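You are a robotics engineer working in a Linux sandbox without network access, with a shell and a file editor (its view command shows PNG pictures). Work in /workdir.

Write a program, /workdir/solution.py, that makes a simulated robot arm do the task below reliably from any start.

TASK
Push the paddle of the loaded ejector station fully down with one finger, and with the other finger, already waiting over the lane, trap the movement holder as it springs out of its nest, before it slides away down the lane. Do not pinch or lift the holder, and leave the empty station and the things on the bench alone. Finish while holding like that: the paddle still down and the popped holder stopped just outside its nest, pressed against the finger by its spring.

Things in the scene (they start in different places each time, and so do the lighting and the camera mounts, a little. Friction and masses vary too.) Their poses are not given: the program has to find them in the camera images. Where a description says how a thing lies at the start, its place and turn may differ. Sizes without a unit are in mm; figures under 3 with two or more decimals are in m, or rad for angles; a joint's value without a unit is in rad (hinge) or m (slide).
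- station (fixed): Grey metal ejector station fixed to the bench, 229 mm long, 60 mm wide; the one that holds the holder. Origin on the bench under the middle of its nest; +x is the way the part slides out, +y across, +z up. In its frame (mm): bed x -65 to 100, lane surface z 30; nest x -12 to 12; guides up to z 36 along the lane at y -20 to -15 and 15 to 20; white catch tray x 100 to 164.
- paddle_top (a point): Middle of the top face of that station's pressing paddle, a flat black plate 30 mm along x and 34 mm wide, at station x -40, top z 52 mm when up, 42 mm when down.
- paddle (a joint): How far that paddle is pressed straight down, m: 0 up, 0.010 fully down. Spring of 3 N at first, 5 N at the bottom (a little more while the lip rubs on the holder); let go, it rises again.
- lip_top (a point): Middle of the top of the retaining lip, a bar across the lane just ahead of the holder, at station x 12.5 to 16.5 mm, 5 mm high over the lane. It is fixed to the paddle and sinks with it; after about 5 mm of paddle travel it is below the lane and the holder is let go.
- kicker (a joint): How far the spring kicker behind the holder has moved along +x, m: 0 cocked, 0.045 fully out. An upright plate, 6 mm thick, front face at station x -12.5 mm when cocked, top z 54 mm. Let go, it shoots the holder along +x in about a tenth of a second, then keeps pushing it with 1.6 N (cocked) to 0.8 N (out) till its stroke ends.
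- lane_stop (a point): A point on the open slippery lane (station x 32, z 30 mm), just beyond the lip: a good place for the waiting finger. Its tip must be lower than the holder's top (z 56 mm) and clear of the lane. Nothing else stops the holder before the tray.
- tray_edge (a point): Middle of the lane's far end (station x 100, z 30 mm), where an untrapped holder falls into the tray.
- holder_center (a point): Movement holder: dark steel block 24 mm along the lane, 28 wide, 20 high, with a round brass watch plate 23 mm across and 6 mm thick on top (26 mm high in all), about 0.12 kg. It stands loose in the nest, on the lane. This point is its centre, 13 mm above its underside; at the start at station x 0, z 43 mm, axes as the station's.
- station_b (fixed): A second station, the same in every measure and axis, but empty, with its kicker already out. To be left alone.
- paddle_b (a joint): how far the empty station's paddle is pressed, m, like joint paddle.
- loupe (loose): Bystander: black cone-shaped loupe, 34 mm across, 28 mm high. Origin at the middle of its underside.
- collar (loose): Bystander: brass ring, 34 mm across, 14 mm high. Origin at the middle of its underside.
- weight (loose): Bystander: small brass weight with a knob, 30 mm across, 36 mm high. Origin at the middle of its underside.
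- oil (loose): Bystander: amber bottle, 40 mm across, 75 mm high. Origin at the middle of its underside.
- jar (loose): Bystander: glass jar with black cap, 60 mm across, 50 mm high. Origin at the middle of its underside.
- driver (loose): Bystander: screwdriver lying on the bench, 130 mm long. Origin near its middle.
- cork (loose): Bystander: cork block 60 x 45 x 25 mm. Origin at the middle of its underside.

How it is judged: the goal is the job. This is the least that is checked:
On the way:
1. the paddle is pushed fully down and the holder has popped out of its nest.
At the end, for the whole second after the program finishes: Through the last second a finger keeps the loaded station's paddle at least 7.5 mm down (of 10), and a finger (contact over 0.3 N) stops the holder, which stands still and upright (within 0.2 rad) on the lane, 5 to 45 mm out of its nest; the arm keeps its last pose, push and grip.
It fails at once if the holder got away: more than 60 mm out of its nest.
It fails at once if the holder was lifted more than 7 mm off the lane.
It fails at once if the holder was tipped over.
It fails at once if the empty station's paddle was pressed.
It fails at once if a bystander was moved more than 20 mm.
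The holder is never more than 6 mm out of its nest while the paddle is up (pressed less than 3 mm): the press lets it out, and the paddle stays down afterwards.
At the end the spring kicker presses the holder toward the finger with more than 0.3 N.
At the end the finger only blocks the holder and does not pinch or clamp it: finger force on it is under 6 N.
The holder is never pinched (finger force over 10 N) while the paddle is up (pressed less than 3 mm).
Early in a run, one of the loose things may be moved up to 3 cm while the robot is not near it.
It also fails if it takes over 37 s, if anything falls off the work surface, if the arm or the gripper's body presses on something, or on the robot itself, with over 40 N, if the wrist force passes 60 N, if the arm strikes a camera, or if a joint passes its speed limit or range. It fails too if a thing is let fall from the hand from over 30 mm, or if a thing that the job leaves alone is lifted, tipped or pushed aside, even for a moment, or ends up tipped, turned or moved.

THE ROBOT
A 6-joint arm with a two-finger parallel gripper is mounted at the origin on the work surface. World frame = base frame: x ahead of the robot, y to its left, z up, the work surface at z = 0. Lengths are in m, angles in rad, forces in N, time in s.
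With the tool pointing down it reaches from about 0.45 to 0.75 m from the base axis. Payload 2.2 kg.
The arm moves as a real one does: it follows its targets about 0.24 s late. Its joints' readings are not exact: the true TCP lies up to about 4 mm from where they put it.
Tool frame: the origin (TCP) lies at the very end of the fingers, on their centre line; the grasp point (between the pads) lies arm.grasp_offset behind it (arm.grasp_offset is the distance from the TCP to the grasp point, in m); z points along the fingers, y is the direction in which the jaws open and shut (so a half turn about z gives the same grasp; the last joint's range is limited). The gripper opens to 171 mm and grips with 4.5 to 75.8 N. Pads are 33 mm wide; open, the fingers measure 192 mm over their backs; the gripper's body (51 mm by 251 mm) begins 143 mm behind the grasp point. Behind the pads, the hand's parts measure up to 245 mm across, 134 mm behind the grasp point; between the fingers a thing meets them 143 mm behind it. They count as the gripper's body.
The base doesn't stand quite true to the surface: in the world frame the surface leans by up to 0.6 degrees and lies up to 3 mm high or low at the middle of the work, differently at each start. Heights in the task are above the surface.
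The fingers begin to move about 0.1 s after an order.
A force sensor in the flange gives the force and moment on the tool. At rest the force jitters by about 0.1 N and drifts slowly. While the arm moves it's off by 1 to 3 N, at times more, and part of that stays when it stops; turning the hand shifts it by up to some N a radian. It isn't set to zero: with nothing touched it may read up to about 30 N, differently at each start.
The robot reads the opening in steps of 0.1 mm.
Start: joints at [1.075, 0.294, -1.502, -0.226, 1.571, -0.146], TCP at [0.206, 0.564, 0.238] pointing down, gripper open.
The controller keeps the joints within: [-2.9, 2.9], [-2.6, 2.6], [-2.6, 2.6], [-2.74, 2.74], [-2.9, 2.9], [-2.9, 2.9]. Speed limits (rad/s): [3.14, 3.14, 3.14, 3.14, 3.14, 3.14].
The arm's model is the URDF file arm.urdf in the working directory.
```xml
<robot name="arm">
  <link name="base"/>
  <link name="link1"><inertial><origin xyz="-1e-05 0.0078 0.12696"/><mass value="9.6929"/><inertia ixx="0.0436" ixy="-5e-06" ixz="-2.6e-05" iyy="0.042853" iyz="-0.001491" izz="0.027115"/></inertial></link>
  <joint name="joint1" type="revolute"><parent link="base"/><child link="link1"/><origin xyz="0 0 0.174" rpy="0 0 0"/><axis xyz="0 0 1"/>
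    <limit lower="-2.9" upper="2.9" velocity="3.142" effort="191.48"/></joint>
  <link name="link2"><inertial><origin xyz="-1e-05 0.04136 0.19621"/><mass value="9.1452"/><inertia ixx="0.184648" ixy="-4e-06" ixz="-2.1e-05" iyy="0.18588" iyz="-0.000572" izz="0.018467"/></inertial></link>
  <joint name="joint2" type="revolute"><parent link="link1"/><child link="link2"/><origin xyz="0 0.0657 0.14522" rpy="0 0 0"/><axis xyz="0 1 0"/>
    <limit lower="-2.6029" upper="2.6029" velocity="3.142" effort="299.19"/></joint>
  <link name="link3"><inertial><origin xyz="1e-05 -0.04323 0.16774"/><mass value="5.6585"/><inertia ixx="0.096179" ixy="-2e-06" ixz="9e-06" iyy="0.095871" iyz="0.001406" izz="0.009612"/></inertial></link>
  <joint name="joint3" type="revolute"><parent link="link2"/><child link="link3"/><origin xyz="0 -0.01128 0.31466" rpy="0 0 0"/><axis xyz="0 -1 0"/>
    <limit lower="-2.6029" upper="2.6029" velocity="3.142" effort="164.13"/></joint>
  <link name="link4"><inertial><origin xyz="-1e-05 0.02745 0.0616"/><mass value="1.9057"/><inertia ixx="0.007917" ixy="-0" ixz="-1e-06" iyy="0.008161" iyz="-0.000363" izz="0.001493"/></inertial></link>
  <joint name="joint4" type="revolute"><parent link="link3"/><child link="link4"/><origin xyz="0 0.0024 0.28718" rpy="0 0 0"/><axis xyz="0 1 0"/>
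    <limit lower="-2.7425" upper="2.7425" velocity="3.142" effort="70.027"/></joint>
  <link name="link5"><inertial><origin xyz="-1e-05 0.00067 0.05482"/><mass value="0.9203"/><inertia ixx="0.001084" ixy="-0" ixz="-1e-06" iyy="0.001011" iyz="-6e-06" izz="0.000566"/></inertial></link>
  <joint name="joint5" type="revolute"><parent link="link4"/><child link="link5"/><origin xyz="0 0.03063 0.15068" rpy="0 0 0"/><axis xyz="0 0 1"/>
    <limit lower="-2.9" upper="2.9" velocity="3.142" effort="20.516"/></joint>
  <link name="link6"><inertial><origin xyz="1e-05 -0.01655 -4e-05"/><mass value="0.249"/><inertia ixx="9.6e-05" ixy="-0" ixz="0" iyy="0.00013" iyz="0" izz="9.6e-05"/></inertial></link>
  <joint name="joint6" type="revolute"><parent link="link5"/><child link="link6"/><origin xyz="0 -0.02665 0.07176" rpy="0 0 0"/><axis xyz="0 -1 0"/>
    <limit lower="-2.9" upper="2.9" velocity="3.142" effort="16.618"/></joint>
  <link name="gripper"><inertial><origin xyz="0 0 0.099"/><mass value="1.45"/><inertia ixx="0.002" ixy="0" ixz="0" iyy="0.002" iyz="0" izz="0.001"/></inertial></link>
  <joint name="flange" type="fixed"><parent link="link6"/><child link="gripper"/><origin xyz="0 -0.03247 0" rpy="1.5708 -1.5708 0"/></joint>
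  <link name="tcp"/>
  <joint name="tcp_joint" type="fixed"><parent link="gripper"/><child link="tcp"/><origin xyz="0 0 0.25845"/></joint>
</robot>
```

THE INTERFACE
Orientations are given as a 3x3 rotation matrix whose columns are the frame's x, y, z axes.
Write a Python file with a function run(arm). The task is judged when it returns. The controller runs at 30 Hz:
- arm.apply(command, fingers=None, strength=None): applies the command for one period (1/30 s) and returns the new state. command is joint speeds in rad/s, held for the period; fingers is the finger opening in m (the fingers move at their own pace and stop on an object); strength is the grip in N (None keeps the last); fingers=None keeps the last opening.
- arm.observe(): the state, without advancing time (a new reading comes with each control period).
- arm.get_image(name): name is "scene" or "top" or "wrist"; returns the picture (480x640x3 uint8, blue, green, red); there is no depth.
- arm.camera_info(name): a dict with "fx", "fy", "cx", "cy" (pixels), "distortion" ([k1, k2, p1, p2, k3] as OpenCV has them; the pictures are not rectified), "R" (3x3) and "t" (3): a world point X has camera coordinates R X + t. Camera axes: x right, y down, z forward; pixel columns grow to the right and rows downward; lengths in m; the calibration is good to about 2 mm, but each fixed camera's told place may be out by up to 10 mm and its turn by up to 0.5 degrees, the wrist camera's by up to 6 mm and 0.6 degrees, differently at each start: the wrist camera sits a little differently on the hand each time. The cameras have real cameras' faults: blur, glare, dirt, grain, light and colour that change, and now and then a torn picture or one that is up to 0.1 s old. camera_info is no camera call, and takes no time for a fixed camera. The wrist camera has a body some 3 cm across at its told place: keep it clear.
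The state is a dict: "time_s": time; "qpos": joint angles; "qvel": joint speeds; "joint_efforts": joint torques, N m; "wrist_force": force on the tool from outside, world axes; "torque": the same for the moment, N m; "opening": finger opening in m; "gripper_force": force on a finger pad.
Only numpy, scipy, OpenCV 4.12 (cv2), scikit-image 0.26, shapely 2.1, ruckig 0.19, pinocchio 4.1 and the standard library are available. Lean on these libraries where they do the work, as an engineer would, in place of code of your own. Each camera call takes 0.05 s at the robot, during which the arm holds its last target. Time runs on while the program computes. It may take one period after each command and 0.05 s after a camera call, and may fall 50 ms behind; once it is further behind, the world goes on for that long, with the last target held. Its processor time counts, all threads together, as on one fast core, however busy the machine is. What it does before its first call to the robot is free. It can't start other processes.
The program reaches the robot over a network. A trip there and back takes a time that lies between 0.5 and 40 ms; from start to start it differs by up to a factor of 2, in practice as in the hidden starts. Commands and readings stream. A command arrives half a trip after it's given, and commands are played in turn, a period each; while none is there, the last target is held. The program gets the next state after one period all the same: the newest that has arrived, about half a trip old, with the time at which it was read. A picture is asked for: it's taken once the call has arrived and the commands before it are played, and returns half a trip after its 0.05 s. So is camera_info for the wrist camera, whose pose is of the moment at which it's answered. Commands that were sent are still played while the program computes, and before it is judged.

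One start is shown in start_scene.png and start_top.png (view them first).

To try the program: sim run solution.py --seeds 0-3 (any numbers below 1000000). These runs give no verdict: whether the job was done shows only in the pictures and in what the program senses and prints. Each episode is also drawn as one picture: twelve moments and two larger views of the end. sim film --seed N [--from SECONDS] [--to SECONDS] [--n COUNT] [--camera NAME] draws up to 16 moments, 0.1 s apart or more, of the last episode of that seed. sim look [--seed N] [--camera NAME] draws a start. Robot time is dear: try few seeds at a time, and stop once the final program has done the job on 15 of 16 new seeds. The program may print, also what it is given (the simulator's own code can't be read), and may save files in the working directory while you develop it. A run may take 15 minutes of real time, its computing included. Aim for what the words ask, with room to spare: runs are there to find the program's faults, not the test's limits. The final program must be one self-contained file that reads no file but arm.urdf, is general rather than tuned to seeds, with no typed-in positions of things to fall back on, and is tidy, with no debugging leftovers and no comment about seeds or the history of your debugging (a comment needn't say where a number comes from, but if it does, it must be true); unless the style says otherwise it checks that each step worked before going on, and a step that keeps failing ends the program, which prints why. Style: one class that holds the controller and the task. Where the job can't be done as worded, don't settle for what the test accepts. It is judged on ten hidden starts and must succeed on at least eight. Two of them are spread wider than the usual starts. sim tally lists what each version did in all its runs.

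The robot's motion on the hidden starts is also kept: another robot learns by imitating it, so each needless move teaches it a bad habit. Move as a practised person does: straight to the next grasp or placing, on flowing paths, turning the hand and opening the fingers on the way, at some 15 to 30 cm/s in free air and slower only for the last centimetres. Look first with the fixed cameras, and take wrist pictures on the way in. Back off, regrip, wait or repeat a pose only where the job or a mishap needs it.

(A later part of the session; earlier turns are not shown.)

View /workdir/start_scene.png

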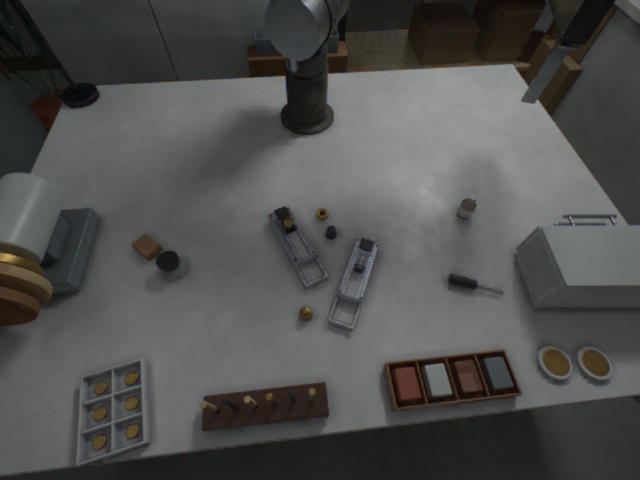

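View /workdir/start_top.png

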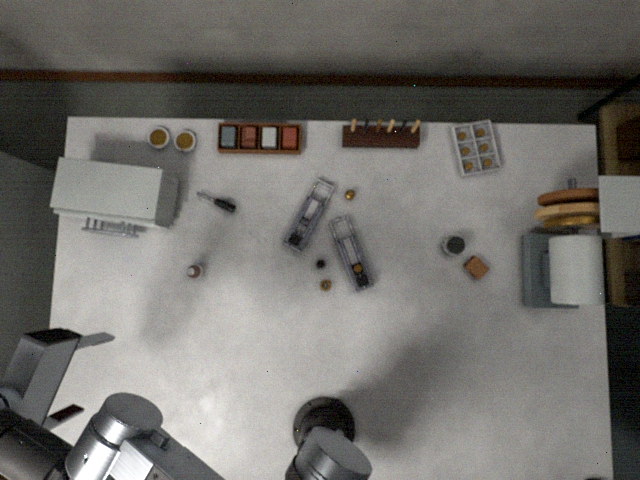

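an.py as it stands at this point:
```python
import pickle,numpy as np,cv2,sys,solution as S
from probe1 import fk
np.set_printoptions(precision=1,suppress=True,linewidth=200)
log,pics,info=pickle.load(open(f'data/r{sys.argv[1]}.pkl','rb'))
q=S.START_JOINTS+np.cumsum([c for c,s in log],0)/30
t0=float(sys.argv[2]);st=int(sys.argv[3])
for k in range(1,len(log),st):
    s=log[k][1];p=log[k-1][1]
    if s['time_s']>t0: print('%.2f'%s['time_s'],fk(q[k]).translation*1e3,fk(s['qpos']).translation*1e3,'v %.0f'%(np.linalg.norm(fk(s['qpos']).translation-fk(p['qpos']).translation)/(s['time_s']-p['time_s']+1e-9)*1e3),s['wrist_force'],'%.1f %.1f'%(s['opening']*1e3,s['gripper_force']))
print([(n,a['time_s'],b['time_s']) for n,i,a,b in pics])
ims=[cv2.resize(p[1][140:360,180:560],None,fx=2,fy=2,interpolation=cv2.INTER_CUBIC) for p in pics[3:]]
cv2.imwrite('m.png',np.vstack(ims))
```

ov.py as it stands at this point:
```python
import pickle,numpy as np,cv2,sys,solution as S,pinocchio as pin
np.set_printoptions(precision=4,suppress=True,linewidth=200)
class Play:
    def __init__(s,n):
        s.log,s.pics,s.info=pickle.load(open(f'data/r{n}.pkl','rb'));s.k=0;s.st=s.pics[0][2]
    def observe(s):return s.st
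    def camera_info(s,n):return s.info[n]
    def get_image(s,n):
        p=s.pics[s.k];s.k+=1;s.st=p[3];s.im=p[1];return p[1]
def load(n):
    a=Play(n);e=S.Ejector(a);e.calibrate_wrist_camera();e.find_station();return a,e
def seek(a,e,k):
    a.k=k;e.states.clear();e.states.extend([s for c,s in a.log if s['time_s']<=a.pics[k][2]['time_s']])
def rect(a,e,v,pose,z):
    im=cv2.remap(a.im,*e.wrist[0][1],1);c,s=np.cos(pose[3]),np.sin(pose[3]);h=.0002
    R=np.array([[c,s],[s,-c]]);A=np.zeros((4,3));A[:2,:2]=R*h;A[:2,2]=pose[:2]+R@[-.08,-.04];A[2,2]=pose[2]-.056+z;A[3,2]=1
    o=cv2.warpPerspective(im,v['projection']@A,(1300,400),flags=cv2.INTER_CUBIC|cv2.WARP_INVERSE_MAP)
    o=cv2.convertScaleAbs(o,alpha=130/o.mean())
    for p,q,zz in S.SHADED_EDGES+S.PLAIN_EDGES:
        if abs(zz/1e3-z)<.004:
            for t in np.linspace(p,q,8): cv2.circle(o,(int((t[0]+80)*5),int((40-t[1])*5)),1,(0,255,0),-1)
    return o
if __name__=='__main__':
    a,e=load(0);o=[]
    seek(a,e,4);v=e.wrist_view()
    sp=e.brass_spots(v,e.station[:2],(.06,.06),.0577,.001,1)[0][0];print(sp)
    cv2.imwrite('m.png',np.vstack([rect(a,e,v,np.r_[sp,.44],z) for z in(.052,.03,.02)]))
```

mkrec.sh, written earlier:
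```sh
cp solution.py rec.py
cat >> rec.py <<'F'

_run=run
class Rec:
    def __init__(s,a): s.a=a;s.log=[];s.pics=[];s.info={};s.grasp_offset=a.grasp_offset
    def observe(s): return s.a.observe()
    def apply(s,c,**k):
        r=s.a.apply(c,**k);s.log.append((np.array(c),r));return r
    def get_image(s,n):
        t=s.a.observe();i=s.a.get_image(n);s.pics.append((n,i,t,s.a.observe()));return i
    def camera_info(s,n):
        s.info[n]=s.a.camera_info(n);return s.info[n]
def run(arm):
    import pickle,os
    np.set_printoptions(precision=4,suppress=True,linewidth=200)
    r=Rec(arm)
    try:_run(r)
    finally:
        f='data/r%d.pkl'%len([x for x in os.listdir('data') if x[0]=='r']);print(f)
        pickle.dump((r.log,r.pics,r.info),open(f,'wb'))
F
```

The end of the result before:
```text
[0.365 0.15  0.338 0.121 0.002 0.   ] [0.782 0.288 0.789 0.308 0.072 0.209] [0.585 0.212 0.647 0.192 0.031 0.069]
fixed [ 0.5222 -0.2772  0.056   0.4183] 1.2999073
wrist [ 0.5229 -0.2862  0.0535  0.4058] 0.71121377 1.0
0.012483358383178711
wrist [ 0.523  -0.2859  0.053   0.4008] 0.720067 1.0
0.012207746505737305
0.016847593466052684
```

```bash
cd /workdir; sh mkrec.sh; sim run rec.py --seeds 2-5; python an.py 1 2.0 2
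```

```text
seed 2: ran (6.52 s)
  peaks (forces smoothed over 0.04 s; joint_speed as a share of its limit): {'wrist_N': 16.89, 'joint_speed': 0.16}
  printed:
    fixed [ 0.5225  0.2548  0.056  -0.3648] 0.9658202
    wrist [ 0.5093  0.2526  0.053  -0.3798] 0.76804435 1.0
    wrist [ 0.5088  0.2532  0.0535 -0.3798] 0.68700665 1.0
    touch 0.05270845390827833 0.04838 0.046499085351527726
    stop 0.04340114818492252 0.04270845390827833 0.04210845390827834
    True
    0.01740107001015865 7.268835313007003
    data/r1.pkl
seed 3: ran (7.9 s)
  peaks (forces smoothed over 0.04 s; joint_speed as a share of its limit): {'wrist_N': 16.65, 'joint_speed': 0.24}
  printed:
    fixed [ 0.5544 -0.1052  0.056   0.016 ] 1.225514
    wrist [ 0.5566 -0.1127  0.0455  0.0685] 0.7724045 1.0
    wrist [ 0.5527 -0.1032  0.0505  0.061 ] 0.74950695 1.0
    wrist [ 0.5532 -0.1043  0.05    0.0685] 0.74120045 1.0
    touch 0.048488720367948046 0.044879999999999996 0.042434158580743654
    stop 0.03923392537010051 0.038488720367948044 0.037926060245076325
    True
    0.018141586556736738 7.365423618630302
    data/r4.pkl
seed 4: ran (7.25 s)
  peaks (forces smoothed over 0.04 s; joint_speed as a share of its limit): {'wrist_N': 15.75, 'joint_speed': 0.17}
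  printed:
    fixed [ 0.5801  0.108   0.056  -0.3801] 1.304495
    wrist [ 0.5867  0.1078  0.06   -0.3876] 0.7664764 1.0
    wrist [ 0.5875  0.1077  0.057  -0.3876] 0.78092015 1.0
    touch 0.054608404394000554 0.051879999999999996 0.048703700784244866
    stop 0.04505833248592456 0.04460840439400055 0.043808404394000564
    True
    0.017770402510052564 6.921556731685996
    data/r3.pkl
seed 5: ran (7.92 s)
  peaks (forces smoothed over 0.04 s; joint_speed as a share of its limit): {'wrist_N': 14.66, 'joint_speed': 0.21}
  printed:
    fixed [ 0.5779 -0.1824  0.056  -0.2628] 1.1971064
    wrist [ 0.5781 -0.1842  0.047  -0.2028] 0.74579334 1.0
    wrist [ 0.5777 -0.1831  0.0475 -0.2053] 0.750811 1.0
    touch 0.04897493832837241 0.042379999999999994 0.04247244980730767
    stop 0.04007310482828469 0.038974938328372406 0.038574938328372416
    True
    0.018817171018903657 6.563551576109603
    data/r2.pkl
seed 2 drawn, picture: /workdir/pics/film_8_2.png
seed 3 drawn, picture: /workdir/pics/film_8_3.png
seed 4 drawn, picture: /workdir/pics/film_8_4.png
seed 5 drawn, picture: /workdir/pics/film_8_5.png
4 run
2.03 [503.4 271.8 173.8] [463.7 310.4 182.7] v 268 [ -0.4  -2.8 -14. ] 64.1 0.0
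2.10 [510.6 264.8 171.1] [475.8 298.3 180.2] v 255 [  0.4  -3.6 -14.3] 64.1 0.0
2.17 [515.5 259.9 167.1] [486.9 287.2 177.7] v 232 [ -0.4  -3.8 -13.5] 64.1 0.0
2.23 [518.3 257.2 161.7] [496.6 277.5 175.1] v 201 [ -0.4  -3.  -14.1] 64.1 0.0
2.30 [519.5 256.1 155. ] [504.6 269.8 172.2] v 163 [  0.9  -4.5 -13.1] 64.1 0.0
2.42 [519.7 255.8 147.6] [513.7 261.5 164.6] v 117 [ -1.   -3.8 -13.3] 64.1 0.0
2.48 [518.9 255.8 140.3] [516.3 259.1 159.3] v 92 [  0.   -4.1 -14. ] 64.1 0.0
2.55 [516.8 255.4 133. ] [517.6 257.8 154.3] v 76 [ -0.9  -3.9 -13.4] 64.1 0.0
2.62 [513.8 255.1 125.6] [518.5 257.3 149.3] v 81 [  0.   -3.5 -12.7] 64.1 0.0
2.74 [510.6 254.7 118.3] [516.6 256.2 136.8] v 106 [  0.6  -2.8 -14.4] 64.1 0.0
2.81 [507.9 254.5 111. ] [514.1 255.6 129.9] v 108 [ -1.3  -3.8 -15.3] 64.1 0.0
2.88 [506.4 254.4 103.6] [512.7 255.1 124.9] v 67 [ -0.7  -3.4 -14.2] 64.1 0.0
2.94 [506.  254.3  96.3] [511.9 255.  120.4] v 75 [ -0.4  -3.5 -13.2] 64.1 0.0
3.01 [506.  254.3  89. ] [510.1 254.8 114.2] v 103 [ -1.   -4.  -13.2] 64.1 0.0
3.08 [506.  254.3  81.6] [508.5 254.6 107.2] v 109 [ -0.5  -3.8 -13.7] 64.1 0.0
3.14 [506.  254.3  74.3] [507.6 254.4 100. ] v 107 [ -0.3  -4.2 -13.4] 64.1 0.0
3.21 [506.  254.3  67.2] [507.2 254.4  92.9] v 108 [ -0.7  -4.4 -13.6] 64.1 0.0
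3.27 [506.  254.3  61.3] [507.  254.4  85.6] v 109 [ -0.4  -3.7 -14.4] 64.1 0.0
3.34 [506.  254.3  56.8] [506.8 254.3  78.3] v 109 [  0.9  -4.  -12.8] 64.1 0.0
3.41 [506.  254.3  53.8] [506.5 254.2  71.3] v 103 [ -0.6  -3.2 -13.3] 64.1 0.0
3.48 [506.  254.3  52.4] [506.2 254.1  65.1] v 89 [ -0.9  -3.7 -13.8] 64.1 0.0
3.54 [506.  254.3  50.9] [505.9 254.   60.2] v 69 [  0.5  -3.3 -13.9] 64.1 0.0
3.61 [506.  254.3  49.4] [505.8 254.   56.6] v 47 [ -0.5  -4.  -13.6] 64.1 0.0
3.67 [506.  254.3  48. ] [506.1 254.1  54.4] v 30 [ -0.6  -4.4 -13.6] 64.1 0.0
3.74 [506.  254.3  46.5] [506.3 254.2  52.7] v 23 [ -2.8  -4.8 -10.7] 64.1 1.4
3.81 [506.  254.3  45. ] [506.3 254.2  51. ] v 26 [-2.8 -4.1 -9.8] 64.1 1.6
3.88 [506.  254.3  43.7] [506.3 254.2  49.4] v 25 [-2.8 -4.6 -9.4] 64.1 1.8
3.94 [506.  254.3  43.6] [506.3 254.2  47.8] v 25 [-1.9 -4.2 -9.6] 64.1 1.8
4.01 [506.  254.3  43.4] [507.  253.9  46.6] v 24 [-1.4 -5.9 -9.3] 64.1 2.3
4.08 [506.  254.3  43.3] [507.  253.9  45.5] v 15 [ 0.  -5.8 -8.2] 64.1 2.9
4.14 [506.  254.3  43.2] [506.9 253.9  44.9] v 10 [-1.5 -5.9 -7.8] 64.1 2.8
4.21 [506.  254.3  43. ] [507.  253.9  44.5] v 4 [-1.9 -5.7 -7.4] 64.1 2.8
4.28 [506.  254.3  42.9] [507.  253.9  44.2] v 5 [-1.3 -5.7 -7.6] 64.1 2.8
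4.34 [506.  254.3  42.8] [507.  253.9  44. ] v 3 [-1.1 -5.8 -7.6] 64.1 2.8
4.41 [506.  254.3  42.6] [507.  253.9  43.8] v 2 [-1.1 -5.7 -7.3] 64.1 2.8
4.47 [506.  254.3  42.5] [507.  253.9  43.7] v 3 [-1.2 -5.4 -7.2] 64.1 2.8
4.54 [506.  254.3  42.4] [507.  253.9  43.5] v 2 [-1.3 -5.8 -7.1] 64.1 2.8
4.61 [506.  254.3  42.2] [507.  253.9  43.4] v 1 [-2.2 -6.  -5.5] 64.1 3.7
4.67 [506.  254.3  42.1] [507.  253.9  43.4] v 1 [-3.4 -6.6 -3.5] 64.1 4.6
4.74 [506.  254.3  42.1] [507.  254.   43.4] v 1 [-4.5 -7.1 -2.1] 64.1 5.4
4.81 [506.  254.3  42.1] [507.  254.   43.3] v 1 [-5.3 -7.2 -0.8] 64.1 6.2
4.88 [506.  254.3  42.1] [507.  254.   43.3] v 0 [-5.9 -8.1  0.6] 64.1 6.8
4.94 [506.  254.3  42.1] [507.  254.   43.3] v 0 [-6.3 -8.1  1.2] 64.1 7.1
5.01 [506.  254.3  42.1] [507.  254.   43.3] v 0 [-6.5 -8.3  1.3] 64.1 7.1
5.08 [506.  254.3  42.1] [507.  254.   43.3] v 0 [-6.7 -8.   1.5] 64.1 7.2
5.14 [506.  254.3  42.1] [507.  254.   43.3] v 0 [-6.6 -8.2  1.8] 64.1 7.2
[('wrist', 0.0, 0.0583), ('top', 0.0583, 0.1083), ('scene', 0.1083, 0.1667), ('wrist', 2.3333, 2.3833), ('wrist', 2.65, 2.7083), ('wrist', 5.175, 5.225)]
```

View /workdir/pics/film_8_3.png

```bash
cd /workdir; cat > t3.py <<'E'
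from ov import *
o=[];fin=[]
for n in range(1,5):
    a,e=load(n)
    for k in range(3,len(a.pics)-1):
        seek(a,e,k);e.station=e.measure_station()
    seek(a,e,k);v=e.wrist_view();o.append(rect(a,e,v,e.station,.03))
    seek(a,e,k+1);v=e.wrist_view()
    f=np.linspace(-1,1,7);p=e.station
    E0=e.edges.copy();D0=e.dark_side.copy();keep=np.r_[0:20,70:160];e.edges=E0[keep];e.dark_side=D0[keep]
    for sc,m in((3,.002),(1,.0012),(.4,.0012)): p,mm=e.best_pose(v,p+e.grid(f,f,f,f)*[.001,.001,.003,.01]*sc,m)
    h=e.hand_at(99);R=pin.rpy.rpyToMatrix(0,0,p[3]);print('still',p,mm,'tcp in station',R.T@(h.translation-p[:3])+[0,0,.056], pin.rpy.matrixToRpy(R.T@h.rotation@S.JAWS_ALONG_X.T))
    fin.append(rect(a,e,v,p,.03))
cv2.imwrite('m.png',cv2.resize(np.hstack([np.vstack(o),np.vstack(fin)]),None,fx=.75,fy=.75,interpolation=cv2.INTER_AREA))
E
python t3.py
```

View /workdir/m.png

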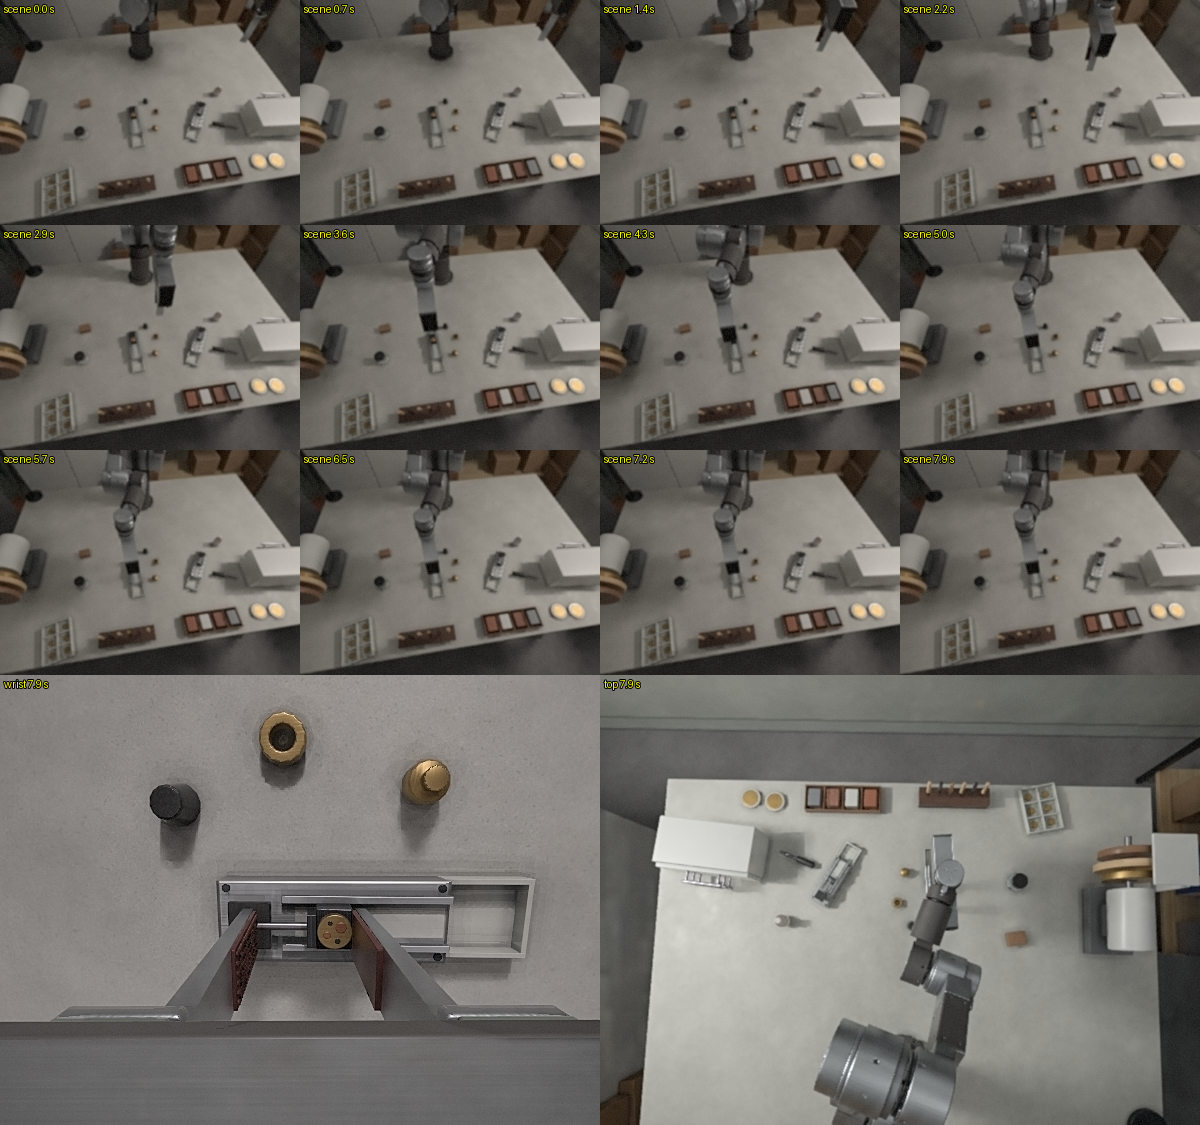

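```text
fixed [ 0.5225  0.2548  0.056  -0.3648] 0.9658202
wrist [ 0.5093  0.2526  0.053  -0.3798] 0.76804435 1.0
wrist [ 0.5088  0.2532  0.0535 -0.3798] 0.68700665 1.0
Traceback (most recent call last):
  File "/workdir/t3.py", line 7, in <module>
    seek(a,e,k);v=e.wrist_view();o.append(rect(a,e,v,e.station,.03))
                                          ~~~~^^^^^^^^^^^^^^^^^^^^^
  File "/workdir/ov.py", line 15, in rect
    im=cv2.remap(a.im,*e.wrist[0][1],1);c,s=np.cos(pose[3]),np.sin(pose[3]);h=.0002
                       ^^^^^^^
AttributeError: 'Ejector' object has no attribute 'wrist'. Did you mean: 'wait'?
```

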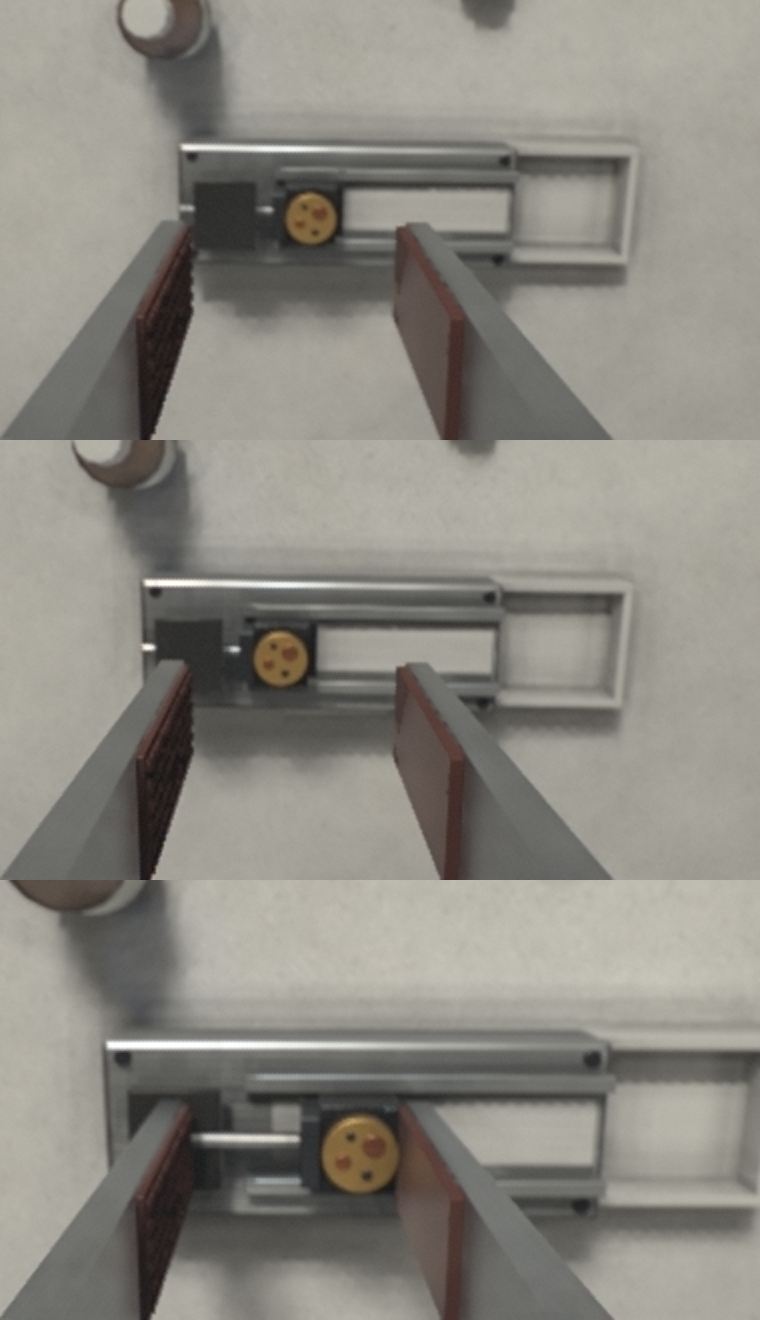

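```bash
cd /workdir; sed -i 's/e.wrist\[0\]\[1\]/e.wrist_lens[1]/' ov.py; python t3.py
```

View /workdir/m.png

```text
fixed [ 0.5225  0.2548  0.056  -0.3648] 0.9658202
wrist [ 0.5093  0.2526  0.053  -0.3798] 0.76804435 1.0
wrist [ 0.5088  0.2532  0.0535 -0.3798] 0.68700665 1.0
Traceback (most recent call last):
  File "/workdir/t3.py", line 7, in <module>
    seek(a,e,k);v=e.wrist_view();o.append(rect(a,e,v,e.station,.03))
                                          ~~~~^^^^^^^^^^^^^^^^^^^^^
  File "/workdir/ov.py", line 19, in rect
    for p,q,zz in S.SHADED_EDGES+S.PLAIN_EDGES:
                  ^^^^^^^^^^^^^^
AttributeError: module 'solution' has no attribute 'SHADED_EDGES'. Did you mean: 'SHADED_LINES'?
```

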